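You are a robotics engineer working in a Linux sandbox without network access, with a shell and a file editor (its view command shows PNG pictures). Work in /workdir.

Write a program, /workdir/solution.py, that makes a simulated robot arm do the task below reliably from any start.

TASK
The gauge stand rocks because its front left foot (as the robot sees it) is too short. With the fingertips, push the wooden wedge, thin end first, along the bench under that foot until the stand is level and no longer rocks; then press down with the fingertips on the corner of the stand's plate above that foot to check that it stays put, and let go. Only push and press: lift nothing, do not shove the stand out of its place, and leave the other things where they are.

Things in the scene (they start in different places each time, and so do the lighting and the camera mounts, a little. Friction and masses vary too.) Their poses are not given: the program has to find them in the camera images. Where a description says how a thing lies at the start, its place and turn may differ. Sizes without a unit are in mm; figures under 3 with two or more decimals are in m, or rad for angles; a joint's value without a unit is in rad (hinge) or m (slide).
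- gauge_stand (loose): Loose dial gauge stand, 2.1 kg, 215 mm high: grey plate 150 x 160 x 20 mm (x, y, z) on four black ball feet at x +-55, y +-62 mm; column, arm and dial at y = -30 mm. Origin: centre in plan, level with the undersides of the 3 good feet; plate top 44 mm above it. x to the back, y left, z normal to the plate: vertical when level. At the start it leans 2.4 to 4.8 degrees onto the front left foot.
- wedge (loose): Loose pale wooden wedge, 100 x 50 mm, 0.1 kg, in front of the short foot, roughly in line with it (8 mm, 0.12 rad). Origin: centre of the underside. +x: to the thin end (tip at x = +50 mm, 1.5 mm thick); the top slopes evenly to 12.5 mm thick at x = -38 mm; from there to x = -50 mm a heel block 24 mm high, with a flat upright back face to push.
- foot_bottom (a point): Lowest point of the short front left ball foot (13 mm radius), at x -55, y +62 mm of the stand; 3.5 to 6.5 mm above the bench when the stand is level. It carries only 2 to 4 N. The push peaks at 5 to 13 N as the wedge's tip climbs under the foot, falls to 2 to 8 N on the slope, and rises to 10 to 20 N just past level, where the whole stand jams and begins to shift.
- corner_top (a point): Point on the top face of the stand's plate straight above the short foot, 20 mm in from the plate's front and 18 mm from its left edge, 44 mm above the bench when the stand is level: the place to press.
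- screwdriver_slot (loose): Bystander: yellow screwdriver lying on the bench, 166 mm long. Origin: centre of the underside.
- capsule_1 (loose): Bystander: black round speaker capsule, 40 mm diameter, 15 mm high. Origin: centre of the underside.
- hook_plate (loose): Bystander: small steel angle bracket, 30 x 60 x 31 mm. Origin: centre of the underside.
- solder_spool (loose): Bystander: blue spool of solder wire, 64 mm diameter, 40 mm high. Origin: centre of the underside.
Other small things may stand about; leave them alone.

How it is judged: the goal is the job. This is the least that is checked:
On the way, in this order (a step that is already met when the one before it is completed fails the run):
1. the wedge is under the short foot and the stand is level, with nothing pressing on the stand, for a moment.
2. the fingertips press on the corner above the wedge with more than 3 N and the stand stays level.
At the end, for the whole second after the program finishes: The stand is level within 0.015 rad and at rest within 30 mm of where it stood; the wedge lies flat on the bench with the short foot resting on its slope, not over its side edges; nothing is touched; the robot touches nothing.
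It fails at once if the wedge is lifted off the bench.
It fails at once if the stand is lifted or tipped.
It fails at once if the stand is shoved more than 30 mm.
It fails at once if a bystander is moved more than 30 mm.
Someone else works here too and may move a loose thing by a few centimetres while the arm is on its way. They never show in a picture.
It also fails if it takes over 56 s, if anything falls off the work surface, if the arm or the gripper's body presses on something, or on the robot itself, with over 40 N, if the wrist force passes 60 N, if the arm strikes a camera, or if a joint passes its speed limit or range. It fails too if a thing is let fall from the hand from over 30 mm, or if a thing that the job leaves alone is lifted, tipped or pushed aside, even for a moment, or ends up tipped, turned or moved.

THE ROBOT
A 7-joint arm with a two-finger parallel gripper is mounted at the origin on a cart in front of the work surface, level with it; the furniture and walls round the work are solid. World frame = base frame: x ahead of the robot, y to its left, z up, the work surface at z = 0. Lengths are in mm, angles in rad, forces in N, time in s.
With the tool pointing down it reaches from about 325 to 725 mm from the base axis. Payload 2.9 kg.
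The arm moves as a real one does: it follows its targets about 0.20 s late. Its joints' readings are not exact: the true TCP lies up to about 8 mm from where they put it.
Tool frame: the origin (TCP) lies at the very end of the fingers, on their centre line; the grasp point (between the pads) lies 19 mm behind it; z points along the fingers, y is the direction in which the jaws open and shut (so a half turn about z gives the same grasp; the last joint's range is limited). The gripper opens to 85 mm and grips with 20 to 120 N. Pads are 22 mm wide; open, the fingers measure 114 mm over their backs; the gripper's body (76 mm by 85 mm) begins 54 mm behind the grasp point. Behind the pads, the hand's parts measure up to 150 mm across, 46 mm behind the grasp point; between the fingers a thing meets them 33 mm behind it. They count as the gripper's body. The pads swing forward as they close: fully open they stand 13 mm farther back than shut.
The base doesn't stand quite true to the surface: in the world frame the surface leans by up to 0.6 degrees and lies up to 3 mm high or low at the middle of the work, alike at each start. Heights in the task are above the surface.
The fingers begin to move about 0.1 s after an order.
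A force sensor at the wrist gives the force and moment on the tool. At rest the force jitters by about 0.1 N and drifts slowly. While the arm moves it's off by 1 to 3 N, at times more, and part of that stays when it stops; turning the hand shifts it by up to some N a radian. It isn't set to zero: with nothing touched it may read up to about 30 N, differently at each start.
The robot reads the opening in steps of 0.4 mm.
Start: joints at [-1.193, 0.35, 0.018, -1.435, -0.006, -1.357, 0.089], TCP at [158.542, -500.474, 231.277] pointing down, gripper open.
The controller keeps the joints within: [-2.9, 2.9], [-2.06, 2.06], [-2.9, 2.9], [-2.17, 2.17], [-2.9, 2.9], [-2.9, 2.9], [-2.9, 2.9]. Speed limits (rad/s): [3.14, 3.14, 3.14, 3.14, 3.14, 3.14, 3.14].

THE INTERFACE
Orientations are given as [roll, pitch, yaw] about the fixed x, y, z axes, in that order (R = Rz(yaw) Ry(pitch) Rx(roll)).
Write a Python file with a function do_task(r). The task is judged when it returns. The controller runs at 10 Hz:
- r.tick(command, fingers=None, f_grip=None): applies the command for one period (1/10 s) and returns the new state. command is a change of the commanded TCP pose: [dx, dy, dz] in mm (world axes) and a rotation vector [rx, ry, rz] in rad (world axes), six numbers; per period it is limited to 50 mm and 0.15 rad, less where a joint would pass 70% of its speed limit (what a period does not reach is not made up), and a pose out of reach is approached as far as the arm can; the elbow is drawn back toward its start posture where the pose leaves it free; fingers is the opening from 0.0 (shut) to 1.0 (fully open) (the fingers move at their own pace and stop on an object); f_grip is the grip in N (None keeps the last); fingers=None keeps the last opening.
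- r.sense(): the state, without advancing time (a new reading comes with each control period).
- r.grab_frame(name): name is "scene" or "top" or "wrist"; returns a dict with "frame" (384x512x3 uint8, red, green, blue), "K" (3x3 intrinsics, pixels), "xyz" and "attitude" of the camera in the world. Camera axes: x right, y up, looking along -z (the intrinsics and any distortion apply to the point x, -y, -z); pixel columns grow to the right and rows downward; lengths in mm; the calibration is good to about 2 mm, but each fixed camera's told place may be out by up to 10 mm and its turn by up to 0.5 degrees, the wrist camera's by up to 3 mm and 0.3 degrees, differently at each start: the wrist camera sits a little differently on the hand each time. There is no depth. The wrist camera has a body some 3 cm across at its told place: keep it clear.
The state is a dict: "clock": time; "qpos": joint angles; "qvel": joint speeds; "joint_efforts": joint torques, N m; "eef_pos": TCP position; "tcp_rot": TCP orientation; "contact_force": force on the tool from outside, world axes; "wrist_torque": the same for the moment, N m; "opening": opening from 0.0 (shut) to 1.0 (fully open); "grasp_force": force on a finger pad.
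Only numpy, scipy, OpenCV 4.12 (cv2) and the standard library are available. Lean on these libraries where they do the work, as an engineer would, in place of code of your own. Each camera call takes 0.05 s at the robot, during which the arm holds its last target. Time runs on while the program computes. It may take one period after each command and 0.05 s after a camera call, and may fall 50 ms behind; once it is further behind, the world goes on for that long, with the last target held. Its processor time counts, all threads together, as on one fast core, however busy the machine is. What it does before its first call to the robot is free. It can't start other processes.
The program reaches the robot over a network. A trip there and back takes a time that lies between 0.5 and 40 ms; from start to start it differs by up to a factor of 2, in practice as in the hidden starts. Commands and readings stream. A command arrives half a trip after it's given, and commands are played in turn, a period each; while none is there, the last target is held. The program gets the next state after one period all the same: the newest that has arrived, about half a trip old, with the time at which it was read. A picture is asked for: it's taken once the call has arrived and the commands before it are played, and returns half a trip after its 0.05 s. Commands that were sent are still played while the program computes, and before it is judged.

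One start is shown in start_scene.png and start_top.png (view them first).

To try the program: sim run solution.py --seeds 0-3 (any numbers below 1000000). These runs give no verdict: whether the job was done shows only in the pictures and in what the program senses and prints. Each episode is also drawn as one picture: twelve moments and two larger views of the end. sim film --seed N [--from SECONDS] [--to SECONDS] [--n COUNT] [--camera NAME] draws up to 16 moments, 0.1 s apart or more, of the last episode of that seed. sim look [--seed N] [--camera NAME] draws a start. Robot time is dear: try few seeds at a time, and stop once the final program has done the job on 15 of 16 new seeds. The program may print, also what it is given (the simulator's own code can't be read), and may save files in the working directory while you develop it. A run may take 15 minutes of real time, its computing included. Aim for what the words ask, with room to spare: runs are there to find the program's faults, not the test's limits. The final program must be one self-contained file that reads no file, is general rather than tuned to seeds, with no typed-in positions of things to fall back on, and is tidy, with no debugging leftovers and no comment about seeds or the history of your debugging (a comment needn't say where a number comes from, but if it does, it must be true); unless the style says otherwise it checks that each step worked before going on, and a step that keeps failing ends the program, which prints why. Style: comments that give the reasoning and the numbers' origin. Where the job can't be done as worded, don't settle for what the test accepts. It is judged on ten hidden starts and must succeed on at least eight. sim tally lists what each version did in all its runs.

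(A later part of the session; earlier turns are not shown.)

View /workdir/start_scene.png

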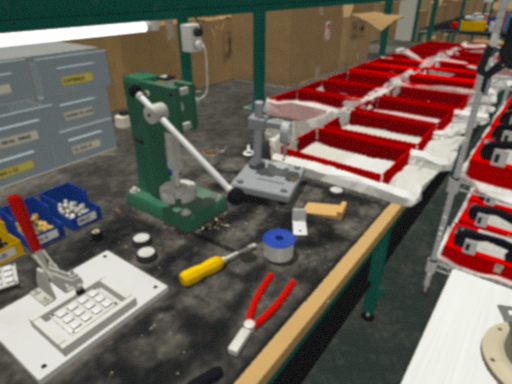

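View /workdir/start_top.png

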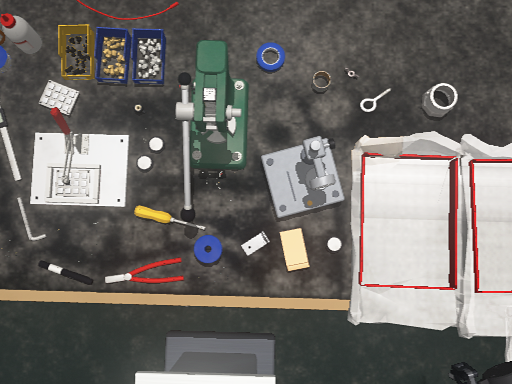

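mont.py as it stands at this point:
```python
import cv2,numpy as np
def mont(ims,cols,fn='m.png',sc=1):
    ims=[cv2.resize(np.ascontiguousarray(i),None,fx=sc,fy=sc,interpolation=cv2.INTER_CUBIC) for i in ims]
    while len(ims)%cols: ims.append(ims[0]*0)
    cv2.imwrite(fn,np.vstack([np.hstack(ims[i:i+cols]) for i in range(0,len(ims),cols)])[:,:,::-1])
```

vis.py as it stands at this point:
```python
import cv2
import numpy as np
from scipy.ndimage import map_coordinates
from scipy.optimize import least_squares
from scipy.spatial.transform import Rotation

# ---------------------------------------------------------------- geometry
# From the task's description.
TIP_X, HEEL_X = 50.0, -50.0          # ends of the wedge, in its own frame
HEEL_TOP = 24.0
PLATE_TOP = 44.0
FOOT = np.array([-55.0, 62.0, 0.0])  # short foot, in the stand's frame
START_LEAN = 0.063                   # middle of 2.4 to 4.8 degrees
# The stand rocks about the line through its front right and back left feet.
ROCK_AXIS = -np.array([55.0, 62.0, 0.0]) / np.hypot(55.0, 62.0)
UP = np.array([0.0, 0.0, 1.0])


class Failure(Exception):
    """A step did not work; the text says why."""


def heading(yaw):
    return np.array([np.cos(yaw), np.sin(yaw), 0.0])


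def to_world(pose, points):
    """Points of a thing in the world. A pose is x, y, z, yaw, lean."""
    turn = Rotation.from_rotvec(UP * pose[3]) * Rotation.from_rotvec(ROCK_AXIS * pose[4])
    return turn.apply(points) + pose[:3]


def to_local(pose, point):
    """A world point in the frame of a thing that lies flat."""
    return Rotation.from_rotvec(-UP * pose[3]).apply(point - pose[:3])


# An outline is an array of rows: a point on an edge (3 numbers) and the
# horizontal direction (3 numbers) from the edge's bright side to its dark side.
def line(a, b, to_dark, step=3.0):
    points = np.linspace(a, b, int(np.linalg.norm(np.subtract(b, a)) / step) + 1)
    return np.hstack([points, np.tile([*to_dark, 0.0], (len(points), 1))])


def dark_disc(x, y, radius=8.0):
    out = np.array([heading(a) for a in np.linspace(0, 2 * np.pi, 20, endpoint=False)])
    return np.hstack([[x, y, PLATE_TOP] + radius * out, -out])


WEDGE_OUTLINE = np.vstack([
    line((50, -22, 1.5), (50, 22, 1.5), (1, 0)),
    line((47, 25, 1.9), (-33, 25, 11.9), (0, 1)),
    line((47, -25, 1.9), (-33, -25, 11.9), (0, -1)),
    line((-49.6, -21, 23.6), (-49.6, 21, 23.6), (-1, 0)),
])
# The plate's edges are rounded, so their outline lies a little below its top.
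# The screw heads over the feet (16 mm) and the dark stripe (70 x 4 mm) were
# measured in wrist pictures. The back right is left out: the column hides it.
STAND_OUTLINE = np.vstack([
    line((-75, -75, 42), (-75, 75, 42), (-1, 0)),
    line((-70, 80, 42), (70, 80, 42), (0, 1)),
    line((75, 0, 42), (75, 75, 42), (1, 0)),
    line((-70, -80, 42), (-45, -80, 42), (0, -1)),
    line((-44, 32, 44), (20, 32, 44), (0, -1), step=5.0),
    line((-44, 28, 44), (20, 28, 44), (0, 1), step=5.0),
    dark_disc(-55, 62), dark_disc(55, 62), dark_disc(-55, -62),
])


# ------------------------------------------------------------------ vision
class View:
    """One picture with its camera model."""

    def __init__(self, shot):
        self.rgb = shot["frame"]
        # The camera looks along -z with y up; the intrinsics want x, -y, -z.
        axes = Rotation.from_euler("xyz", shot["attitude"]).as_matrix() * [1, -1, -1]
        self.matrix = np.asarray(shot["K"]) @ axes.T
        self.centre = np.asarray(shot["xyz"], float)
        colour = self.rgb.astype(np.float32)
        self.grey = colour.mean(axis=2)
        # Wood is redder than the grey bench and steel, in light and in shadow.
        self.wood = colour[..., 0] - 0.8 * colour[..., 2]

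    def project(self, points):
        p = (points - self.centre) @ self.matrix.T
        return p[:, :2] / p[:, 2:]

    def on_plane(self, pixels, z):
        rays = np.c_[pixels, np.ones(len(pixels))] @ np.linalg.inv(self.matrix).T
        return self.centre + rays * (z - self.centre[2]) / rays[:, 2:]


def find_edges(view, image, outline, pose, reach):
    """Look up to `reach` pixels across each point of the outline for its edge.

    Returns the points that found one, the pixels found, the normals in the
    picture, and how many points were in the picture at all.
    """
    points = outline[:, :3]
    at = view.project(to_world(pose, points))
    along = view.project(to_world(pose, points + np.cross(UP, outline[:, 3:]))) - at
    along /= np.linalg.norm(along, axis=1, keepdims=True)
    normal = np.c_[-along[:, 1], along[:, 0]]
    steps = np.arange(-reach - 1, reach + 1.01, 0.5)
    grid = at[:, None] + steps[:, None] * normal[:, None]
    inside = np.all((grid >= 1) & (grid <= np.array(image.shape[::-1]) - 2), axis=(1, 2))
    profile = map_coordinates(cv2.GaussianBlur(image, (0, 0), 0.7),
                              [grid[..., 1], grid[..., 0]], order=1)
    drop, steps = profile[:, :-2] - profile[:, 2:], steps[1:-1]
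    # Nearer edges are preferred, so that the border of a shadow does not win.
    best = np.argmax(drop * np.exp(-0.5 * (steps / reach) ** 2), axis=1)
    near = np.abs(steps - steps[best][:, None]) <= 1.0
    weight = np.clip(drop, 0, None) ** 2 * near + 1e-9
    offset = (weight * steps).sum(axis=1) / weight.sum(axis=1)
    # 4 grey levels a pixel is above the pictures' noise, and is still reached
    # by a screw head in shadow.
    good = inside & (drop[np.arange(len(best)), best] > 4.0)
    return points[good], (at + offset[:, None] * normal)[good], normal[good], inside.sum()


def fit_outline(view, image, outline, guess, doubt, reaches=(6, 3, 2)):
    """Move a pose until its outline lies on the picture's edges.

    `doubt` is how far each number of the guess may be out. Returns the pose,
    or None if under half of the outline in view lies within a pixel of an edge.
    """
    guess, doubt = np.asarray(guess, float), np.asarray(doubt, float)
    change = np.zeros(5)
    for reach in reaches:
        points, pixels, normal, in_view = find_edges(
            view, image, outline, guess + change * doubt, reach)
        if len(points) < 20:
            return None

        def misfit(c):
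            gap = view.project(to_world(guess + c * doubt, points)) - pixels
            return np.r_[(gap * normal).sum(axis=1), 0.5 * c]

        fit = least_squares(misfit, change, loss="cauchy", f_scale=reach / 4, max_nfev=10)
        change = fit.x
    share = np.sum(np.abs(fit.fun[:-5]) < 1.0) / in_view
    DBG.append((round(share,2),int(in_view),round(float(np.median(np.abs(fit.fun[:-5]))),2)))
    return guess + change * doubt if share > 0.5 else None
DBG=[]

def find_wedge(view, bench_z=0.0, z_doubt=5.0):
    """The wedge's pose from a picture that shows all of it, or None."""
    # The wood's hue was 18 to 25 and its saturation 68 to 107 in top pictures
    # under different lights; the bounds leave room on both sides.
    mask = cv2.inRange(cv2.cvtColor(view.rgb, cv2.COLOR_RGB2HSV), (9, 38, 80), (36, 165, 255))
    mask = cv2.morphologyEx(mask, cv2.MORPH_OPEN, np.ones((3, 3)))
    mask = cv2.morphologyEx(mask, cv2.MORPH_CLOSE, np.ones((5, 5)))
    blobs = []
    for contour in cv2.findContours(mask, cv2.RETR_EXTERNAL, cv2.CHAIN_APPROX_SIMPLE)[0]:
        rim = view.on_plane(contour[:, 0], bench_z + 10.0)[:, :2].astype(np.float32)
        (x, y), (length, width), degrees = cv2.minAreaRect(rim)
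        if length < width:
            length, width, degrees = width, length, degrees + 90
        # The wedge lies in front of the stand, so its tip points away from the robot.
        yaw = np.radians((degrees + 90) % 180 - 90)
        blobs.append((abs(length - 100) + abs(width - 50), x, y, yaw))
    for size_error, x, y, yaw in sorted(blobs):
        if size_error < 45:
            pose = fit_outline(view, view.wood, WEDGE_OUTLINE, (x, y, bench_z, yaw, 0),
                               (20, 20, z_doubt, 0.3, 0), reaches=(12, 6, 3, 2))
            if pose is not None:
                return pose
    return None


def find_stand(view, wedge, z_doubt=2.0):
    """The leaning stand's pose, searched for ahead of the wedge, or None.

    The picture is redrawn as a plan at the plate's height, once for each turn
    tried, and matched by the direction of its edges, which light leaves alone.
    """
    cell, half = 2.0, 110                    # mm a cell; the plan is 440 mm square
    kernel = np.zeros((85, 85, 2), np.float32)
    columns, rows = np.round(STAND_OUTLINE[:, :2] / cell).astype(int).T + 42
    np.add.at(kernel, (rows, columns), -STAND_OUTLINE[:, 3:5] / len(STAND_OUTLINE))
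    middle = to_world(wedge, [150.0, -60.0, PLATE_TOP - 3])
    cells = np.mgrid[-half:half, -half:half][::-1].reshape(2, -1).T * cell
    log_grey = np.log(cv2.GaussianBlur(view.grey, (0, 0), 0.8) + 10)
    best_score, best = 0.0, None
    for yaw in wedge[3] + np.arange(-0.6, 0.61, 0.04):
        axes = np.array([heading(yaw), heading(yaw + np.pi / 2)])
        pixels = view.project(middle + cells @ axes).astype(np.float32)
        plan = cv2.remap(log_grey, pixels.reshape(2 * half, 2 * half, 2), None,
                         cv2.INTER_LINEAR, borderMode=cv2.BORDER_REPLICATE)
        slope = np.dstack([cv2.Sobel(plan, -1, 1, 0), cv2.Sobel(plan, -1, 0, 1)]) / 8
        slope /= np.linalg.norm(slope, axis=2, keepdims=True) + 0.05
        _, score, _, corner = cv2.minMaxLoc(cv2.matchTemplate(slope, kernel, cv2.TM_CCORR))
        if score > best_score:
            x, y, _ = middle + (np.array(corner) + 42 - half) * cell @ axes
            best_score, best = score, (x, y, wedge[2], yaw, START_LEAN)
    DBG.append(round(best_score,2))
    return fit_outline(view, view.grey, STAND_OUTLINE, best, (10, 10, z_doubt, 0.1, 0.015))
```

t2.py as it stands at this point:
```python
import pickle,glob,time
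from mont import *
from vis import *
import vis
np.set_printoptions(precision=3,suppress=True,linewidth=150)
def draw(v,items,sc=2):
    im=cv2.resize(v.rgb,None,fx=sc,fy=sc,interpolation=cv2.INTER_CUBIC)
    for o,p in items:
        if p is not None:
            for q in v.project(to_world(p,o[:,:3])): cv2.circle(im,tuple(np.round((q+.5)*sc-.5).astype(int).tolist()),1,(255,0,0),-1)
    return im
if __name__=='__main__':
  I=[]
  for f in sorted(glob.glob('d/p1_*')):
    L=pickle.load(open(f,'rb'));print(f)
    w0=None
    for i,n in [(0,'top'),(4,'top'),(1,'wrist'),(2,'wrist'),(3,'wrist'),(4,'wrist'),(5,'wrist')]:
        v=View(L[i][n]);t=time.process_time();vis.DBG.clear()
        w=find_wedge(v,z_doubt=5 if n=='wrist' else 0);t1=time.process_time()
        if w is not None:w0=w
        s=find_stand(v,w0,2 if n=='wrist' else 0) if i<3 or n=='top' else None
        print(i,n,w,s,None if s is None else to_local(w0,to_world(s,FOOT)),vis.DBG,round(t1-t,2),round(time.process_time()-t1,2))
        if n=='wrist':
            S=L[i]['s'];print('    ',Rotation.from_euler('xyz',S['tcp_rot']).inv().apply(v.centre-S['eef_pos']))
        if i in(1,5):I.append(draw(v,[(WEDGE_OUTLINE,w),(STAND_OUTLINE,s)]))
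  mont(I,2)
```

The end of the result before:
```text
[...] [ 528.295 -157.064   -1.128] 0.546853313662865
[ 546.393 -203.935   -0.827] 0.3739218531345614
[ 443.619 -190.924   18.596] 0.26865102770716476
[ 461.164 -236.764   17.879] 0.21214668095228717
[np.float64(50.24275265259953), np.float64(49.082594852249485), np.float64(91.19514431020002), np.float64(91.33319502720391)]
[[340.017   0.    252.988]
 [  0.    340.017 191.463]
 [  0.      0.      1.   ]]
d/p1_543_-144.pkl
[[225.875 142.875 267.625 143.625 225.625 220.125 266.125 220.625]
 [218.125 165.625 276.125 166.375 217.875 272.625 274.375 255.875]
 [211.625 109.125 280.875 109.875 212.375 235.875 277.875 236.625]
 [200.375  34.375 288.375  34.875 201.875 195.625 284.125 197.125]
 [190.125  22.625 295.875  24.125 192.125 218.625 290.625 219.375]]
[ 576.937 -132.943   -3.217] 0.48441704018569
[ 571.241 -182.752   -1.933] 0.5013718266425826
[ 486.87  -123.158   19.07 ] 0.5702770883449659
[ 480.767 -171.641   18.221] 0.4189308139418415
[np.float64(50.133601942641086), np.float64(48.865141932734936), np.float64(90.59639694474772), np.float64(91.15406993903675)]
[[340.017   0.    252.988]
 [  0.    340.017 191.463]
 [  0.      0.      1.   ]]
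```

```bash
cd /workdir; cat > t4.py <<'E'
from t2 import *
def plan(v,c,yaw,z,ax,ay,s=.5):
    a,b=np.meshgrid(np.arange(*ax,s),np.arange(*ay,s),indexing='ij')
    P=np.array([*c,z])+a.reshape(-1,1)*heading(yaw)+b.reshape(-1,1)*heading(yaw+np.pi/2)
    return cv2.remap(v.grey,v.project(P).reshape(*a.shape,2).astype(np.float32),None,cv2.INTER_CUBIC)
def hp(a): a=np.log(a+5);return cv2.GaussianBlur(a,(0,0),2)-cv2.GaussianBlur(a,(0,0),12)
for f,c,yaw,foot in zip(sorted(glob.glob('d/p1_*')),[(456,-106),(496,-197),(529,-153)],[-.187,.377,-.111],[(534,-122),(588,-167),(616,-165)]):
    L=pickle.load(open(f,'rb'));print(f)
    vs=[View(L[i]['wrist']) for i in (1,2,3,4,5)]
    for ax,ay in [((-30,10),(-90,-35)),((-40,0),(35,70))]:
      for i,j in[(0,3),(1,3),(1,4)]:
        zs=np.arange(-15,8,.25)
        sc=[np.corrcoef(hp(plan(vs[i],c,yaw,z,ax,ay)).ravel(),hp(plan(vs[j],c,yaw,z,ax,ay)).ravel())[0,1] for z in zs]
        print('bench',ay,i,j,zs[np.argmax(sc)],round(max(sc),2))
    for i,j in[(0,1),(1,2),(0,2)]:
        zs=np.arange(15,55,.25)
        sc=[np.corrcoef(hp(plan(vs[i],foot,yaw,z,(-12,12),(-12,12))).ravel(),hp(plan(vs[j],foot,yaw,z,(-12,12),(-12,12))).ravel())[0,1] for z in zs]
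        print('screw',i,j,zs[np.argmax(sc)],round(max(sc),2))
E
python3 t4.py; python3 -c "
import pickle,glob
from mont import *
I=[]
for f in sorted(glob.glob('d/p1_*')):
  L=pickle.load(open(f,'rb'));I+=[L[0]['scene']['frame'][150:250,230:380]]
mont(I,3,sc=4)"
```

View /workdir/m.png

```text
d/p1_468_-100.pkl
bench (-90, -35) 0 3 7.75 0.67
bench (-90, -35) 1 3 7.75 0.66
bench (-90, -35) 1 4 7.75 0.62
bench (35, 70) 0 3 7.75 0.45
bench (35, 70) 1 3 7.75 0.39
bench (35, 70) 1 4 6.75 0.14
screw 0 1 34.5 0.98
screw 1 2 34.5 1.0
screw 0 2 34.25 0.97
d/p1_494_-181.pkl
bench (-90, -35) 0 3 6.75 0.96
bench (-90, -35) 1 3 7.75 0.92
bench (-90, -35) 1 4 5.25 0.94
bench (35, 70) 0 3 -4.0 0.73
bench (35, 70) 1 3 -1.75 0.59
bench (35, 70) 1 4 -2.25 0.6
screw 0 1 47.25 1.0
screw 1 2 15.0 nan
screw 0 2 15.0 nan
d/p1_543_-144.pkl
bench (-90, -35) 0 3 7.75 0.88
bench (-90, -35) 1 3 7.75 0.89
bench (-90, -35) 1 4 7.75 0.84
bench (35, 70) 0 3 -2.5 0.99
bench (35, 70) 1 3 -3.0 0.68
bench (35, 70) 1 4 -2.0 0.68
screw 0 1 38.75 1.0
screw 1 2 32.25 1.0
screw 0 2 31.5 0.99
/workdir/t4.py:6: RuntimeWarning: invalid value encountered in log
  def hp(a): a=np.log(a+5);return cv2.GaussianBlur(a,(0,0),2)-cv2.GaussianBlur(a,(0,0),12)
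```

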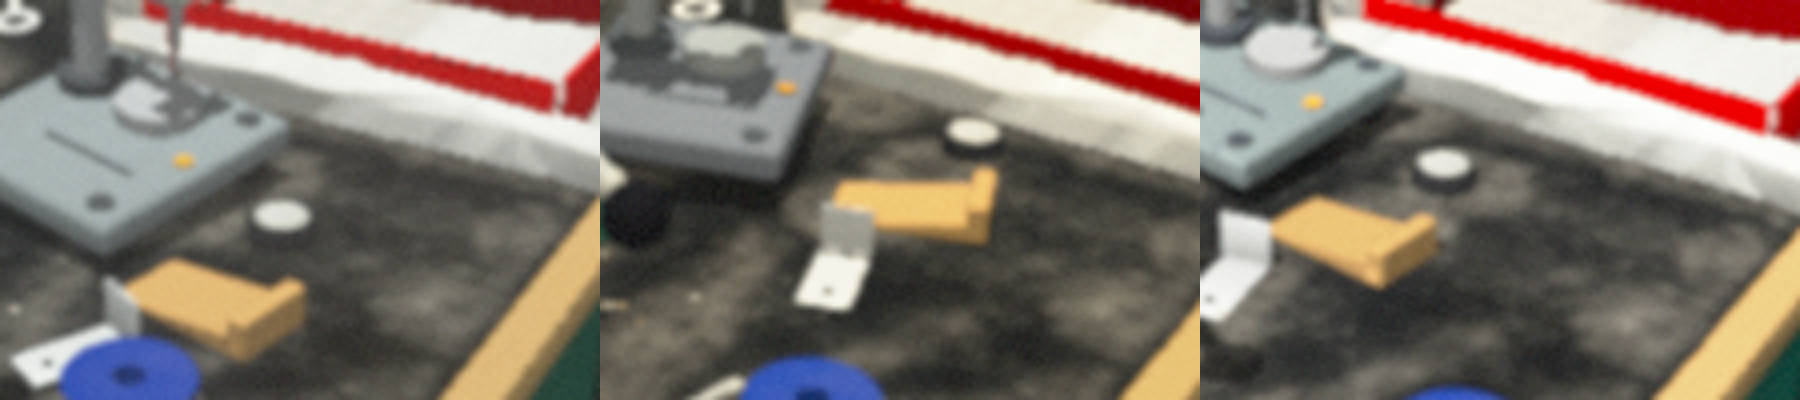

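```bash
cd /workdir; python3 - <<'E'
s=open('vis.py').read()
a=s.index('WEDGE_OUTLINE = ');b=s.index("# The plate's edges are")
s=s[:a]+'''# In pictures the wedge is only 91 mm long: its last 9 mm do not show above the
# bench's skin. So it is located by its sides and its heel, not by its tip.
WEDGE_SEEN_LENGTH = 91.0
WEDGE_OUTLINE = np.vstack([
    line((36, 25, 3.25), (-33, 25, 11.9), (0, 1)),
    line((36, -25, 3.25), (-33, -25, 11.9), (0, -1)),
    line((-49.6, -21, 23.6), (-49.6, 21, 23.6), (-1, 0), step=2.0),
])
'''+s[b:]
s=s.replace('''        blobs.append((abs(length - 100) + abs(width - 50), x, y, yaw))
''','''        x, y, _ = [x, y, 0] + heading(yaw) * (-HEEL_X + 2 - length / 2)
        if 325 < np.hypot(x, y) < 725:       # the arm's reach
            blobs.append((abs(length - WEDGE_SEEN_LENGTH) + abs(width - 50), x, y, yaw))
''').replace('size_error < 45','size_error < 30')
open('vis.py','w').write(s)
E
python3 t2.py | sed 's/np.float64//g' | grep -v '^    '
```

```text
d/p1_468_-100.pkl
0 top [ 472.413 -100.8      0.      -0.185    0.   ] [ 583.254 -182.273    0.      -0.191   -0.106] [69.64   2.331  8.698] [((1.0), 70, 0.21), 0.79, ((0.99), 219, 0.22)] 0.02 0.2
4 top [ 489.078 -103.952    0.      -0.181    0.   ] [ 583.269 -182.29     0.      -0.191   -0.106] [52.706  2.15   8.665] [((0.89), 70, 0.27), 0.77, ((0.99), 219, 0.22)] 0.01 0.19
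1 wrist [ 465.4   -107.148    7.611   -0.182    0.   ] [ 576.633 -193.724   -8.239   -0.198    0.069] [ 71.232  -2.272 -21.555] [((1.0), 70, 0.05), 0.57, ((0.94), 176, 0.1)] 0.02 0.19
2 wrist [ 463.036 -107.325    1.046   -0.19     0.   ] [ 576.525 -194.291   -7.136   -0.195    0.062] [ 73.325  -1.806 -13.31 ] [((0.9), 70, 0.07), 0.5, ((0.82), 158, 0.11)] 0.02 0.19
3 wrist [ 463.137 -107.584    1.57    -0.185    0.   ] None None [((1.0), 70, 0.11)] 0.01 0.0
4 wrist [ 462.215 -107.586    0.728   -0.186    0.   ] None None [((1.0), 70, 0.05)] 0.02 0.0
5 wrist [ 462.096 -107.773   -0.104   -0.186    0.   ] None None [((1.0), 70, 0.09)] 0.01 0.0
d/p1_494_-181.pkl
0 top [ 497.561 -179.528    0.       0.38     0.   ] [ 652.007 -185.559    0.       0.37    -0.117] [87.211 -0.726  9.583] [((1.0), 70, 0.11), 0.74, ((0.94), 219, 0.24)] 0.01 0.19
4 top None [ 651.987 -185.557    0.       0.37    -0.117] [87.192 -0.722  9.619] [((0.39), 70, 0.77), ((0.47), 70, 0.11), 0.74, ((0.94), 219, 0.25)] 0.03 0.19
1 wrist [ 501.297 -194.609    3.725    0.377    0.   ] [ 662.294 -205.636  -10.554    0.365    0.063] [ 91.5    -6.946 -19.451] [((1.0), 70, 0.04), 0.51, ((0.91), 159, 0.15)] 0.01 0.19
2 wrist None [ 661.868 -205.71    -8.795    0.366    0.052] [ 90.986  -6.868 -16.788] [0.48, ((0.87), 142, 0.2)] 0.0 0.19
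3 wrist None None None [] 0.0 0.0
4 wrist None None None [] 0.0 0.0
5 wrist [ 498.957 -195.509   -2.261    0.376    0.   ] None None [((1.0), 70, 0.07)] 0.01 0.0
d/p1_543_-144.pkl
0 top [ 546.845 -144.35     0.      -0.101    0.   ] [ 677.314 -219.829    0.      -0.082   -0.018] [81.254 -0.971  1.514] [((1.0), 70, 0.17), 0.78, ((1.0), 219, 0.17)] 0.01 0.18
4 top None [ 677.316 -219.842    0.      -0.082   -0.018] [81.26  -0.981  1.495] [0.78, ((1.0), 219, 0.16)] 0.0 0.17
1 wrist [ 536.316 -153.647    3.243   -0.11     0.   ] [ 665.605 -231.98   -10.245   -0.086    0.07 ] [ 80.806  -3.144 -19.242] [((1.0), 70, 0.03), 0.59, ((0.94), 166, 0.12)] 0.01 0.18
2 wrist [ 535.3   -153.432   -0.229   -0.11     0.   ] [ 665.102 -231.666   -9.791   -0.087    0.059] [ 81.287  -2.94  -14.408] [((0.89), 70, 0.04), 0.55, ((0.79), 157, 0.11)] 0.02 0.18
3 wrist [ 534.648 -153.426   -0.068   -0.11     0.   ] None None [((1.0), 70, 0.05)] 0.02 0.0
4 wrist [ 533.493 -153.303   -1.468   -0.11     0.   ] None None [((1.0), 70, 0.08)] 0.01 0.0
5 wrist [ 533.381 -153.242   -2.305   -0.111    0.   ] None None [((1.0), 70, 0.07)] 0.01 0.0
```

```bash
cd /workdir; cat > t5.py <<'E'
from t2 import *
for f,w in zip(sorted(glob.glob('d/p1_*')),[(462,-107.5,-3,-.186,0),(499,-195.5,-3,.377,0),(533.5,-153.3,-3,-.11,0)]):
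    L=pickle.load(open(f,'rb'));print(f)
    v=View(L[5]['wrist']);r=v.rgb[120].astype(int);c=np.argmax(np.diff(r[150:260,0]))+150;print(r[c-4:c+6].T)
    for name in('wood','R','Rlin','woodlin'):
      o=[]
      for i in range(1,6):
        v=View(L[i]['wrist']);c=v.rgb.astype(np.float32);l=255*(c/255)**2.2
        im=dict(wood=v.wood,R=c[...,0],Rlin=l[...,0],woodlin=l[...,0]-.8*l[...,2])[name]
        p=fit_outline(v,im,WEDGE_OUTLINE,w,(20,20,20,.3,0));o.append(p[[0,2]] if p is not None else [0,0])
      print(name,np.array(o).T.round(1).ravel())
E
python3 t5.py
```

```text
d/p1_468_-100.pkl
[[ 55  56  55  51  85 216 246 243 242 242]
 [ 57  59  59  55  80 187 232 230 229 228]
 [ 57  60  60  58  71 149 190 191 189 189]]
wood [465.5 463.1 463.1 462.2 462.1   7.8   1.1   1.6   0.7  -0.1]
R [464.4 462.7 462.7 462.  461.9   4.8   0.3   0.4  -0.   -0.5]
Rlin [463.  461.6 462.1 461.8 461.7   0.7  -1.9  -1.1  -1.2  -1.4]
woodlin [463.5 461.7 462.4 461.9 461.8   2.2  -1.5  -0.4  -0.6  -1.1]
d/p1_494_-181.pkl
[[ 87  88  90  88 103 195 233 232 231 231]
 [ 79  80  82  81  91 161 203 203 202 202]
 [ 71  72  74  73  79 125 153 154 153 153]]
wood [501.4 500.7 499.7 499.  499.    4.    0.5  -0.7  -1.7  -2.3]
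R [500.5 500.2 499.4 498.9 498.9   1.5  -0.7  -1.6  -2.3  -2.6]
Rlin [499.7 499.6 499.1 498.8 498.8  -1.1  -2.   -2.7  -3.   -3.1]
woodlin [500.1 499.9 499.3 498.9 498.9   0.   -1.5  -2.1  -2.7  -2.9]
d/p1_543_-144.pkl
[[ 80  81  79  77 101 220 246 243 243 242]
 [ 80  80  79  78  95 188 229 228 227 227]
 [ 78  79  77  77  85 148 185 186 184 184]]
wood [536.4 535.3 534.6 533.5 533.4   3.4  -0.2  -0.1  -1.5  -2.3]
R [535.5 534.7 534.2 533.3 533.2   1.   -1.3  -1.3  -2.3  -2.8]
Rlin [534.3 533.7 533.8 533.1 533.1  -2.5  -3.2  -2.6  -3.2  -3.5]
woodlin [534.7 534.  534.1 533.2 533.2  -1.4  -2.8  -1.8  -2.6  -3.2]
```

```bash
cd /workdir; python3 - <<'E'
s=open('vis.py').read()
s=s.replace('''        colour = self.rgb.astype(np.float32)
        self.grey = colour.mean(axis=2)
        # Wood is redder than the grey bench and steel, in light and in shadow.
        self.wood = colour[..., 0] - 0.8 * colour[..., 2]
''','''        # Against the dark bench the wood shows best in red, the plate in blue.
        self.red, _, self.blue = cv2.split(self.rgb.astype(np.float32))
''')
s=s.replace('''    profile = map_coordinates(cv2.GaussianBlur(image, (0, 0), 0.7),
                              [grid[..., 1], grid[..., 0]], order=1)
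    drop, steps = profile[:, :-2] - profile[:, 2:], steps[1:-1]
''','''    # Edges are placed in linear light (gamma 2.2); in raw levels bright things look too wide.
    light = map_coordinates(cv2.GaussianBlur(cv2.pow(image, 2.2), (0, 0), 0.7),
                            [grid[..., 1], grid[..., 0]], order=1)
    level = light ** (1 / 2.2)
    drop, steps = level[:, :-2] - level[:, 2:], steps[1:-1]
''').replace('''    near = np.abs(steps - steps[best][:, None]) <= 1.0
    weight = np.clip(drop, 0, None) ** 2 * near + 1e-9
''','''    near = np.abs(steps - steps[best][:, None]) <= 1.5
    weight = np.clip(light[:, :-2] - light[:, 2:], 0, None) ** 2 * near + 1e-9
''')
a=s.index("    # The wood's hue was");b=s.index("    for size_error")
s=s[:a]+'''    # The wood is 50 to 100 levels redder than blue, in light and in shadow. Its
    # glow on the bench can pass the lowest threshold, so several are tried.
    blobs = []
    for threshold in (20, 32, 45):
        mask = (view.red - view.blue > threshold).astype(np.uint8)
        mask = cv2.morphologyEx(mask, cv2.MORPH_OPEN, np.ones((3, 3)))
        mask = cv2.morphologyEx(mask, cv2.MORPH_CLOSE, np.ones((5, 5)))
        for contour in cv2.findContours(mask, cv2.RETR_EXTERNAL, cv2.CHAIN_APPROX_SIMPLE)[0]:
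            rim = view.on_plane(contour[:, 0], bench_z + 10.0)[:, :2].astype(np.float32)
            (x, y), (length, width), degrees = cv2.minAreaRect(rim)
            if length < width:
                length, width, degrees = width, length, degrees + 90
            # The wedge lies in front of the stand, so its tip points away from the robot.
            yaw = np.radians((degrees + 90) % 180 - 90)
            x, y, _ = [x, y, 0] + heading(yaw) * (-HEEL_X + 2 - length / 2)
            if 325 < np.hypot(x, y) < 725:   # the arm's reach
                blobs.append((abs(length - WEDGE_SEEN_LENGTH) + abs(width - 50), x, y, yaw))
'''+s[b:]
s=s.replace('view.wood','view.red').replace('view.grey','view.blue').replace('log_grey','log_level')
s=s.replace("FOOT = np.array([-55.0, 62.0, 0.0])  # short foot, in the stand's frame","FOOT = np.array([-55.0, 62.0, 18.0])  # centre of the short foot, in the stand's frame")
s=s.replace("def find_stand(view, wedge, z_doubt=2.0):","def find_stand(view, wedge):").replace("(10, 10, z_doubt, 0.1, 0.015))","(10, 10, 3, 0.1, 0.005))")
open('vis.py','w').write(s)
E
sed -i "s/,2 if n=='wrist' else 0)/)/" t2.py; python3 t2.py | sed 's/np.float64//g' | grep -v '^    '
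```

```text
d/p1_468_-100.pkl
0 top [ 472.818 -100.716    0.      -0.186    0.   ] [ 590.985 -189.221  -27.025   -0.196    0.063] [ 77.378  -1.942 -14.212] [((1.0), 70, 0.06), 0.79, ((0.98), 219, 0.17)] 0.03 0.2
4 top [ 489.547 -103.872    0.      -0.182    0.   ] [ 590.98  -189.221  -26.996   -0.196    0.063] [ 60.336  -2.174 -14.179] [((0.91), 70, 0.09), 0.78, ((0.98), 219, 0.17)] 0.02 0.18
1 wrist [ 463.272 -106.643    1.546   -0.182    0.   ] [ 576.516 -193.753   -9.226   -0.199    0.065] [72.434 -1.609  1.82 ] [((1.0), 70, 0.07), 0.6, ((0.91), 176, 0.17)] 0.02 0.19
2 wrist [ 461.881 -107.056   -1.437   -0.187    0.   ] [ 576.507 -194.409   -7.647   -0.196    0.064] [73.679 -1.355  6.509] [((0.9), 70, 0.07), 0.53, ((0.79), 159, 0.18)] 0.02 0.19
3 wrist [ 462.237 -107.352   -0.712   -0.185    0.   ] None None [((1.0), 70, 0.09)] 0.02 0.0
4 wrist [ 461.798 -107.452   -0.969   -0.186    0.   ] None None [((1.0), 70, 0.07)] 0.02 0.0
5 wrist [ 461.752 -107.654   -1.234   -0.186    0.   ] None None [((1.0), 70, 0.11)] 0.02 0.0
d/p1_494_-181.pkl
0 top [ 497.881 -179.422    0.       0.382    0.   ] [ 665.572 -190.739  -34.821    0.365    0.064] [ 96.725  -9.406 -22.087] [((1.0), 70, 0.05), 0.74, ((0.97), 219, 0.15)] 0.02 0.19
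4 top [ 513.823 -172.859    0.       0.39     0.   ] [ 665.578 -190.731  -34.867    0.365    0.064] [ 79.407 -10.228 -22.132] [((0.64), 70, 0.17), 0.74, ((0.97), 219, 0.14)] 0.03 0.19
1 wrist [ 499.944 -195.157   -0.459    0.377    0.   ] [ 662.525 -205.813  -11.68     0.365    0.064] [92.24  -6.469  1.46 ] [((1.0), 70, 0.06), 0.56, ((0.91), 159, 0.19)] 0.02 0.19
2 wrist [ 499.798 -195.527   -1.618    0.376    0.   ] [ 662.227 -205.957   -9.194    0.366    0.061] [92.18  -6.155  5.376] [((0.83), 70, 0.09), 0.55, ((0.85), 142, 0.23)] 0.02 0.2
3 wrist [ 499.129 -195.626   -2.597    0.378    0.   ] None None [((1.0), 70, 0.06)] 0.02 0.0
4 wrist [ 498.893 -195.476   -2.828    0.377    0.   ] None None [((1.0), 70, 0.08)] 0.02 0.0
5 wrist [ 498.853 -195.566   -2.984    0.375    0.   ] None None [((1.0), 70, 0.11)] 0.02 0.0
d/p1_543_-144.pkl
0 top [ 547.303 -144.305    0.      -0.102    0.   ] [ 684.026 -223.519  -20.864   -0.085    0.062] [87.285 -3.178 -8.019] [((1.0), 70, 0.07), 0.78, ((1.0), 219, 0.19)] 0.02 0.19
4 top [503.03  133.053   0.     -1.287   0.   ] None None [((0.73), 70, 0.39), 0.31, ((0.34), 219, 1.1)] 0.02 0.21
1 wrist [ 534.423 -153.349   -2.134   -0.11     0.   ] [ 665.546 -231.98   -11.937   -0.087    0.065] [81.805 -2.419  2.826] [((1.0), 70, 0.04), 0.65, ((0.89), 166, 0.14)] 0.02 0.19
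2 wrist [ 549.757 -154.971   -5.201   -0.111    0.   ] [ 665.231 -231.872  -10.135   -0.087    0.063] [66.075 -2.319  7.845] [((0.81), 70, 0.09), 0.58, ((0.78), 157, 0.15)] 0.02 0.19
3 wrist [ 533.792 -153.289   -2.429   -0.111    0.   ] None None [((1.0), 70, 0.06)] 0.02 0.0
4 wrist [ 533.144 -153.227   -3.027   -0.11     0.   ] None None [((1.0), 70, 0.09)] 0.02 0.0
5 wrist [ 533.14  -153.187   -3.361   -0.111    0.   ] None None [((1.0), 70, 0.08)] 0.02 0.0
```

```bash
cd /workdir; python3 - <<'E'
s=open('vis.py').read()
a=s.index("# The plate's edges are");b=s.index("    line((-44, 32")
s=s[:a]+'''# Measured in wrist pictures: the plate's rounded edges show 1.5 mm inside its
# size, the screw heads over the feet are 16 mm across, and the dark stripe is
# 70 x 4 mm. The back right is left out, because the column hides it.
STAND_OUTLINE = np.vstack([
    line((-73.5, -75, 43.5), (-73.5, 75, 43.5), (-1, 0)),
    line((-70, 78.5, 43.5), (70, 78.5, 43.5), (0, 1)),
    line((73.5, 0, 43.5), (73.5, 75, 43.5), (1, 0)),
    line((-70, -78.5, 43.5), (-45, -78.5, 43.5), (0, -1)),
'''+s[b:]
s=s.replace("reaches=(6, 3, 2)):","reaches=(6, 3, 2), least=0.5):").replace("if share > 0.5 else","if share > least else")
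s=s.replace("or None if under half of the outline in view lies within a pixel of an edge.","or None unless the share `least` of the outline in view ends up within a\n    pixel of an edge.")
s=s.replace("reaches=(12, 6, 3, 2))","reaches=(12, 6, 3, 2), least=0.83)").replace("size_error < 30","size_error < 20")
open('vis.py','w').write(s)
E
python3 t2.py | sed 's/np.float64//g' | grep -v '^    '
cat > ctl.py <<'E'


# ------------------------------------------------------------------ motion
PERIOD = 0.1


class Arm:
    """Moves with the tool pointing down. Every move starts from rest."""

    def __init__(self, robot):
        self.robot = robot
        self.state = robot.sense()
        self.zero = np.array(self.state["contact_force"])

    @property
    def position(self):
        return np.array(self.state["eef_pos"])

    @property
    def force(self):
        return self.state["contact_force"] - self.zero

    def look(self, camera):
        return View(self.robot.grab_frame(camera))

    def step(self, shift=(0, 0, 0), turn=(0, 0, 0), fingers=None):
        self.state = self.robot.tick(np.r_[shift, turn], fingers=fingers)

    def wait(self, seconds):
        for _ in range(round(seconds / PERIOD)):
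            self.step()

    def tare(self):
        """Zero the force, which is offset by up to 30 N and shifts as the hand turns."""
        readings = []
        for _ in range(3):
            self.step()
            readings.append(self.state["contact_force"])
        self.zero = np.mean(readings, axis=0)

    def move(self, goal, yaw, speed=150.0, fingers=None, force_limit=15.0):
        """Go in a straight line at a mean `speed` in mm/s; back off from a collision."""
        shift = goal - self.position
        turn = (Rotation.from_euler("xyz", [np.pi, 0, yaw])
                * Rotation.from_euler("xyz", self.state["tcp_rot"]).inv()).as_rotvec()
        # A mean 0.8 rad/s peaks at 0.12 rad a period, inside the controller's 0.15.
        seconds = max(np.linalg.norm(shift) / speed, np.linalg.norm(turn) / 0.8, 0.4)
        t = np.linspace(0, 1, int(np.ceil(seconds / PERIOD)) + 1)
        shares = np.diff(t * t * (3 - 2 * t))
        before = self.force
        # The arm runs 0.2 s late; four idle periods let it arrive.
        for share in np.r_[shares, np.zeros(4)]:
            self.step(shift * share, turn * share, fingers)
            if np.linalg.norm(self.force - before) > force_limit:
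                for _ in range(5):
                    self.step(-4.0 * shift / np.linalg.norm(shift))
                raise Failure("the hand met something on its way")


# -------------------------------------------------------------------- task
# The jaws stand 27 mm apart, so that the two pads meet the 50 mm heel at two
# points and the wedge keeps the hand's heading.
PUSH_OPENING = 27.0 / 85.0
PUSH_HEIGHT = 11.0                   # about midway between the bench and the heel's top
TOUCH_X = HEEL_X - 11.0              # the TCP's place when the 22 mm pads touch the heel
PIVOT_X = -18.0                      # the wedge's centre of mass, from its shape
# The ball (13 mm) meets the 1.5 mm tip 6 mm before its centre passes it.
RUN_UP_END = -12.0
# A foot 3.5 to 6.5 mm short is level 16 to 40 mm up the 1 in 8 slope.
LEVEL_DEPTHS = (16.0, 40.0)


def behind(wedge, gap, height):
    """The TCP's place with the pads `gap` mm short of the heel."""
    return to_world(wedge, [TOUCH_X - gap, 0.0, height])


def foot_on(wedge, stand):
    """How far the foot is past the wedge's tip, and how far left of its middle."""
    x, y, _ = to_local(wedge, to_world(stand, FOOT))
    return TIP_X - x, y


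def distance(a, b):
    return np.linalg.norm(a[:2] - b[:2])


def track_wedge(view, expected, up_to=TIP_X):
    """Refit the wedge near where it should be, on the part behind x = `up_to`."""
    outline = WEDGE_OUTLINE[WEDGE_OUTLINE[:, 0] < up_to]
    return fit_outline(view, view.red, outline, expected, (10, 10, 0.3, 0.2, 0),
                       reaches=(16, 8, 3, 2))


def survey(arm, wedge):
    """Find both things in one wrist picture, so that its errors cancel between them."""
    # At 240 mm the fingers clear the 215 mm stand, and the camera, 81 mm ahead
    # of them, is over the wedge's tip.
    for ahead in (10.0, -40.0, 50.0):
        arm.move(to_world(wedge, [ahead, 0.0, 240.0]), wedge[3], speed=200.0, fingers=1.0)
        view = arm.look("wrist")
        seen = find_wedge(view)
        stand = None if seen is None else find_stand(view, seen)
        if stand is not None:
            return seen, stand
    raise Failure("the wrist camera does not find the wedge and the stand")


def get_behind_wedge(arm):
    """Put the fingertips just behind the heel; start again if a thing was moved meanwhile."""
    view = arm.look("top")
    wedge = find_wedge(view, z_doubt=0.0)
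    if wedge is None:
        raise Failure("the top camera does not find the wedge")
    top_wedge = wedge
    top_stand = find_stand(view, top_wedge)
    if top_stand is None:
        raise Failure("the top camera does not find the stand ahead of the wedge")
    for _ in range(3):
        wedge, stand = survey(arm, wedge)
        LOG('survey',wedge,stand,foot_on(wedge,stand),'top',top_wedge,foot_on(top_wedge,top_stand))
        # 60 mm clears the bystanders (40 mm at most), and the whole wedge shows.
        arm.move(behind(wedge, 10.0, 60.0), wedge[3], fingers=PUSH_OPENING)
        seen = find_wedge(arm.look("wrist"), wedge[2])
        if seen is None or distance(seen, wedge) > 10.0:
            print("The wedge is not where it was: looking again.")
            continue
        wedge = seen
        arm.move(behind(wedge, 10.0, PUSH_HEIGHT), wedge[3], speed=50.0, force_limit=6.0)
        seen = track_wedge(arm.look("wrist"), wedge)
        # The wrist camera cannot see the stand from here, but the top camera can.
        earlier, top_stand = top_stand, find_stand(arm.look("top"), top_wedge)
        if top_stand is None:
            raise Failure("the top camera has lost the stand")
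        LOG('behind',wedge,seen,top_stand-earlier)
        if (seen is not None and distance(seen, wedge) < 4.0
                and distance(to_world(top_stand, FOOT), to_world(earlier, FOOT)) < 3.0):
            return seen, stand
        print("The wedge or the stand has been moved: looking again.")
        arm.move(arm.position + 50.0 * UP, wedge[3])
    raise Failure("the wedge or the stand keeps being moved")


def run_up(arm, wedge, stand):
    """Push the wedge up to the foot in short arcs that aim its middle at the foot."""
    arm.move(behind(wedge, 0.0, PUSH_HEIGHT), wedge[3], speed=25.0)
    for _ in range(10):
        depth, side = foot_on(wedge, stand)
        LOG('runup',wedge,depth,side,to_local(wedge,arm.position))
        if depth > RUN_UP_END - 2.0:
            break
        off_aim = np.arctan2(side, TIP_X - depth - PIVOT_X)
        advance = min(RUN_UP_END - depth, 12.0 if abs(side) > 3.0 else 40.0)
        # In a tighter curve the heel would leave one of the pads.
        turn = np.clip(off_aim, -0.012 * advance, 0.012 * advance)
        pivot = to_world(wedge, [PIVOT_X, 0, 0]) + advance * heading(wedge[3] + turn / 2)
        yaw = wedge[3] + turn
        expected = np.r_[pivot - PIVOT_X * heading(yaw), yaw, 0.0]
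        arm.move(behind(expected, 0.0, PUSH_HEIGHT), yaw, speed=25.0, force_limit=8.0)
        wedge = track_wedge(arm.look("wrist"), expected, up_to=TIP_X - 35.0)
        if wedge is None:
            raise Failure("the wedge did not follow the push")
    else:
        raise Failure("the wedge does not reach the foot")
    if abs(side) > 18.0:
        raise Failure(f"the foot would be {abs(side):.0f} mm off the wedge's middle")
    return wedge


def push_until_level(arm, wedge, stand):
    """Push the wedge under the foot until the force shows that the stand is level."""
    forward = heading(wedge[3])
    start, (start_depth, _) = arm.position, foot_on(wedge, stand)
    arm.tare()
    slope = []
    hits = 0
    while True:
        arm.step(0.6 * forward)
        depth = start_depth + (arm.position - start) @ forward
        push = -arm.force @ forward
        TRACE.append((arm.state['clock'],depth,push,*arm.force))
        if depth > 4:
            slope.append(push)
        if depth > 12 and push > np.median(slope) + 4:
            hits += 1
        if hits > 5 or push > 28 or depth > 48:
            break
    wedge = wedge + np.r_[(depth - start_depth) * forward, 0, 0]
    LOG('pushed',depth,push,np.median(slope))
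    arm.move(behind(wedge, 10.0, PUSH_HEIGHT), wedge[3], speed=25.0, force_limit=40.0)
    return wedge


def inspect(arm, wedge, stand):
    """Measure the wedge and the level stand from above, touching neither."""
    foot = to_world(stand, FOOT)
    # From here the camera sees the heel and the plate's front, with both screws.
    arm.move(np.r_[(foot - 85.0 * heading(wedge[3]))[:2], wedge[2] + 150.0], wedge[3])
    view = arm.look("wrist")
    # The plate overhangs the foot by 20 mm and hides the wedge from there on.
    seen_wedge = track_wedge(view, wedge, up_to=to_local(wedge, foot)[0] - 28.0)
    seen_stand = fit_outline(view, view.blue, STAND_OUTLINE, np.r_[stand[:4], 0.0],
                             (10, 10, 3, 0.1, 0.005), reaches=(12, 6, 3, 2))
    if seen_wedge is None or seen_stand is None:
        raise Failure("the wedge and the stand are not where the push should have left them")
    LOG('inspect',seen_wedge,seen_stand,foot_on(seen_wedge,seen_stand),'moved',to_world(seen_stand,FOOT)-foot)
    return seen_wedge, seen_stand


def press_corner(arm, wedge, stand):
    corner = to_world(stand, [FOOT[0], FOOT[1], PLATE_TOP])
    corner[2] = wedge[2] + PLATE_TOP
    yaw = stand[3] + np.pi / 2
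    above = arm.position
    arm.move(above, yaw, fingers=0.0)
    arm.move(corner + 20.0 * UP, yaw)
    arm.move(corner + 6.0 * UP, yaw, speed=30.0, force_limit=6.0)
    arm.tare()
    held = 0
    for _ in range(100):
        force = arm.force[2]
        TRACE.append((arm.state['clock'],arm.position[2]-corner[2],force,*arm.force))
        arm.step(-UP * (0.25 if force < 1.5 and not held else np.clip(0.02 * (8 - force), -0.2, 0.2)))
        held += force > 4
        if held > 12:
            break
    arm.move(corner + 20.0 * UP, yaw, speed=40.0, force_limit=40.0)
    arm.move(above, yaw)


def do_task(r):
    arm = Arm(r)
    try:
        wedge, stand = get_behind_wedge(arm)
        wedge = run_up(arm, wedge, stand)
        wedge = push_until_level(arm, wedge, stand)
        wedge, stand = inspect(arm, wedge, stand)
        press_corner(arm, wedge, stand)
        inspect(arm, wedge, stand)
    except Failure as failure:
        print("Stopped:", failure)
E
cat > devtail.py <<'E'

import pickle as _p
np.set_printoptions(precision=3,suppress=True,linewidth=170,legacy='1.25')
TRACE=[];_R=[None]
def LOG(*a):
    print('%.1f'%_R[0].sense()['clock'],*[np.round(x,3) if not isinstance(x,str) and x is not None else x for x in a],[d[0] if isinstance(d,tuple) else d for d in DBG]);DBG.clear()
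class _W:
    def __init__(s,r):s.r=r;s.F=[];s.S=[]
    def sense(s):return s.r.sense()
    def tick(s,*a,**k):x=s.r.tick(*a,**k);s.S.append(x);return x
    def grab_frame(s,n):f=s.r.grab_frame(n);s.F.append((n,f,s.r.sense()));return f
_do=do_task
def do_task(r):
    w=_W(r);_R[0]=r
    try:_do(w)
    finally:
        k='%d'%(abs(w.F[0][1]['xyz'][1])*1000);print('key',k)
        _p.dump((w.F,w.S,TRACE),open('/workdir/d/r_%s.pkl'%k,'wb'))
E
cat vis.py ctl.py devtail.py > dev.py; sim run dev.py --seeds 0-2
```

```text
d/p1_468_-100.pkl
0 top [ 472.818 -100.716    0.      -0.186    0.   ] [ 587.835 -187.671   -3.165   -0.197    0.062] [74.102 -0.917  9.683] [((1.0), 70, 0.06), 0.79, ((1.0), 219, 0.11)] 0.02 0.18
4 top [ 489.547 -103.872    0.      -0.182    0.   ] [ 587.835 -187.671   -3.15    -0.197    0.062] [57.072 -1.131  9.7  ] [((0.91), 70, 0.09), 0.79, ((1.0), 219, 0.1)] 0.02 0.19
1 wrist [ 463.272 -106.643    1.546   -0.182    0.   ] [ 576.2   -192.819   -4.258   -0.198    0.06 ] [71.97  -0.83   7.263] [((1.0), 70, 0.07), 0.66, ((0.95), 174, 0.19)] 0.02 0.2
2 wrist [ 461.881 -107.056   -1.437   -0.187    0.   ] [ 575.904 -193.053   -4.256   -0.199    0.038] [73.316 -0.176 12.015] [((0.9), 70, 0.07), 0.56, ((0.84), 158, 0.22)] 0.02 0.2
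3 wrist [ 462.237 -107.352   -0.712   -0.185    0.   ] None None [((1.0), 70, 0.09)] 0.02 0.0
4 wrist [ 461.798 -107.452   -0.969   -0.186    0.   ] None None [((1.0), 70, 0.07)] 0.02 0.0
5 wrist [ 461.752 -107.654   -1.234   -0.186    0.   ] None None [((1.0), 70, 0.11)] 0.02 0.0
d/p1_494_-181.pkl
0 top [ 497.881 -179.422    0.       0.382    0.   ] [ 661.323 -189.264  -11.957    0.366    0.063] [93.298 -6.489  0.803] [((1.0), 70, 0.05), 0.76, ((1.0), 219, 0.08)] 0.02 0.19
4 top None [ 661.335 -189.271  -12.022    0.366    0.063] [93.307 -6.499  0.738] [((0.64), 70, 0.17), ((0.57), 70, 0.22), ((0.64), 70, 0.17), 0.76, ((1.0), 219, 0.08)] 0.07 0.18
1 wrist [ 499.944 -195.157   -0.459    0.377    0.   ] [ 659.662 -204.494   -6.316    0.363    0.014] [90.774 -4.547 10.988] [((1.0), 70, 0.06), 0.61, ((0.99), 158, 0.15)] 0.02 0.2
2 wrist None [ 659.055 -204.521   -6.111    0.361   -0.   ] [90.46  -4.45  12.364] [((0.83), 70, 0.09), ((0.83), 70, 0.09), ((0.83), 70, 0.09), 0.61, ((0.92), 142, 0.2)] 0.05 0.19
3 wrist [ 499.129 -195.626   -2.597    0.378    0.   ] None None [((1.0), 70, 0.06)] 0.02 0.0
4 wrist [ 498.893 -195.476   -2.828    0.377    0.   ] None None [((1.0), 70, 0.08)] 0.02 0.0
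5 wrist [ 498.853 -195.566   -2.984    0.375    0.   ] None None [((1.0), 70, 0.11)] 0.02 0.0
d/p1_543_-144.pkl
0 top [ 547.303 -144.305    0.      -0.102    0.   ] [ 679.517 -221.796    0.86    -0.085    0.063] [82.667 -1.879 13.682] [((1.0), 70, 0.07), 0.77, ((1.0), 219, 0.14)] 0.02 0.19
4 top None [ 679.512 -221.794    0.889   -0.085    0.063] [82.66  -1.879 13.71 ] [0.77, ((1.0), 219, 0.13)] 0.01 0.18
1 wrist [ 534.423 -153.349   -2.134   -0.11     0.   ] [ 665.224 -231.194   -5.013   -0.088    0.062] [81.471 -1.652  9.97 ] [((1.0), 70, 0.04), 0.67, ((0.97), 165, 0.16)] 0.02 0.19
2 wrist [ 533.818 -153.228   -3.072   -0.11     0.   ] [ 664.455 -230.521   -6.305   -0.09     0.038] [81.599 -1.258 11.633] [((0.81), 70, 0.09), ((0.89), 70, 0.06), 0.61, ((0.84), 157, 0.2)] 0.03 0.2
3 wrist [ 533.792 -153.289   -2.429   -0.111    0.   ] None None [((1.0), 70, 0.06)] 0.02 0.0
4 wrist [ 533.144 -153.227   -3.027   -0.11     0.   ] None None [((1.0), 70, 0.09)] 0.02 0.0
5 wrist [ 533.14  -153.187   -3.361   -0.111    0.   ] None None [((1.0), 70, 0.08)] 0.02 0.0
seed 0: ran (37.88 s, 0.61 s of it while the program computed)
  peaks (forces smoothed over 0.04 s; joint_speed as a share of its limit): {'wrist_N': 18.0, 'joint_speed': 0.35}
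  printed:
    3.5 survey [ 462.78  -106.377   -0.21    -0.182    0.   ] [ 576.38  -192.933   -3.283   -0.198    0.061] [-22.711  -1.08 ] top [ 472.818 -100.716    0.      -0.186    0.   ] [-24.102  -0.917] [1.0, 0.79, 1.0, 1.0, 0.63, 0.96]
    7.2 behind [ 461.854 -107.313   -1.182   -0.186    0.   ] [ 461.82  -107.674   -1.27    -0.186    0.   ] [-0.001  0.001  0.037  0.    -0.   ] [1.0, 1.0, 0.79, 1.0]
    8.1 runup [ 461.82  -107.674   -1.27    -0.186    0.   ] -23.418 0.727 [-60.349   0.03   11.116] []
    9.1 runup [ 471.81  -109.469   -1.249   -0.177    0.   ] -13.272 0.057 [-59.783   0.118  10.994] [1.0]
    18.9 pushed 37.638 13.651 4.535 []
    21.2 inspect [ 522.253 -117.533   -1.116   -0.168    0.   ] [ 576.676 -194.437   -5.364   -0.206   -0.002] [36.04  -2.694] moved [ 1.466 -1.954  3.132] [1.0, 0.89]
    36.6 inspect [ 522.249 -117.663   -1.008   -0.171    0.   ] [ 576.749 -194.62    -5.138   -0.206   -0.002] [35.957 -2.691] moved [ 0.064 -0.179  0.191] [1.0, 0.89]
    key 91687
seed 1: ran (37.06 s, 0.57 s of it while the program computed)
  peaks (forces smoothed over 0.04 s; joint_speed as a share of its limit): {'wrist_N': 16.36, 'joint_speed': 0.36}
  printed:
    3.3 survey [ 499.602 -195.302   -1.215    0.379    0.   ] [ 659.691 -204.566   -6.644    0.363    0.018] [-41.09   -4.711] top [ 497.881 -179.422    0.       0.382    0.   ] [-43.298  -6.489] [1.0, 0.76, 1.0, 1.0, 0.61, 0.97]
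    6.9 behind [ 498.863 -195.383   -2.775    0.376    0.   ] [ 499.056 -195.444   -2.809    0.376    0.   ] [ 0.013 -0.006 -0.098 -0.     0.   ] [1.0, 0.99, 0.76, 1.0]
    7.7 runup [ 499.056 -195.444   -2.809    0.376    0.   ] -41.66 -4.577 [-60.678  -0.378  11.071] []
    8.7 runup [ 509.978 -191.822   -2.665    0.331    0.   ] -30.267 -0.286 [-60.383  -0.429  10.901] [1.0]
    9.9 runup [ 526.621 -185.4     -2.67     0.332    0.   ] -12.44 -1.024 [-60.388  -0.333  10.998] [0.98]
    18.4 pushed 23.94 12.86 5.264 []
    20.8 inspect [ 562.388 -176.658   -2.659    0.284    0.   ] [ 659.154 -204.528   -6.041    0.356   -0.05 ] [23.463  3.378] moved [0.936 0.022 6.203] [1.0, 0.92]
    35.8 inspect [ 562.2   -176.897   -2.65     0.284    0.   ] [ 659.445 -204.867   -5.843    0.355   -0.044] [23.081  3.298] moved [ 0.202 -0.212 -0.323] [1.0, 0.94]
    key 100828
seed 2: ran (37.97 s, 0.59 s of it while the program computed)
  peaks (forces smoothed over 0.04 s; joint_speed as a share of its limit): {'wrist_N': 16.33, 'joint_speed': 0.36}
  printed:
    3.6 survey [ 534.113 -153.276   -2.755   -0.11     0.   ] [ 664.774 -230.823   -6.005   -0.088    0.049] [-31.426  -1.431] top [ 547.303 -144.305    0.      -0.102    0.   ] [-32.667  -1.879] [1.0, 0.77, 1.0, 1.0, 0.65, 0.99]
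    7.4 behind [ 533.176 -153.078   -3.326   -0.111    0.   ] [ 532.999 -153.002   -3.494   -0.112    0.   ] [-0.003 -0.004  0.004 -0.     0.   ] [1.0, 1.0, 0.77, 1.0]
    8.3 runup [ 532.999 -153.002   -3.494   -0.112    0.   ] -32.565 -1.488 [-60.612  -0.062  11.032] []
    9.7 runup [ 554.189 -155.96    -3.736   -0.13     0.   ] -11.185 0.227 [-61.809  -0.067  11.297] [0.7]
    19.9 pushed 42.594 12.119 5.168 []
    22.1 inspect [ 605.611 -163.315   -3.736   -0.12     0.   ] [ 663.726 -229.553   -6.474   -0.099   -0.064] [39.646  1.167] moved [1.145 0.285 8.807] [1.0, 0.85]
    36.7 inspect [ 605.497 -164.028   -3.718   -0.133    0.   ] [ 664.834 -231.141   -6.955   -0.102   -0.031] [38.743  1.2  ] moved [ 0.784 -0.938 -3.161] [1.0, 0.86]
    key 110435
seed 0 drawn, picture: /workdir/pics/film_7_0.png
seed 1 drawn, picture: /workdir/pics/film_7_1.png
seed 2 drawn, picture: /workdir/pics/film_7_2.png
3 run
```

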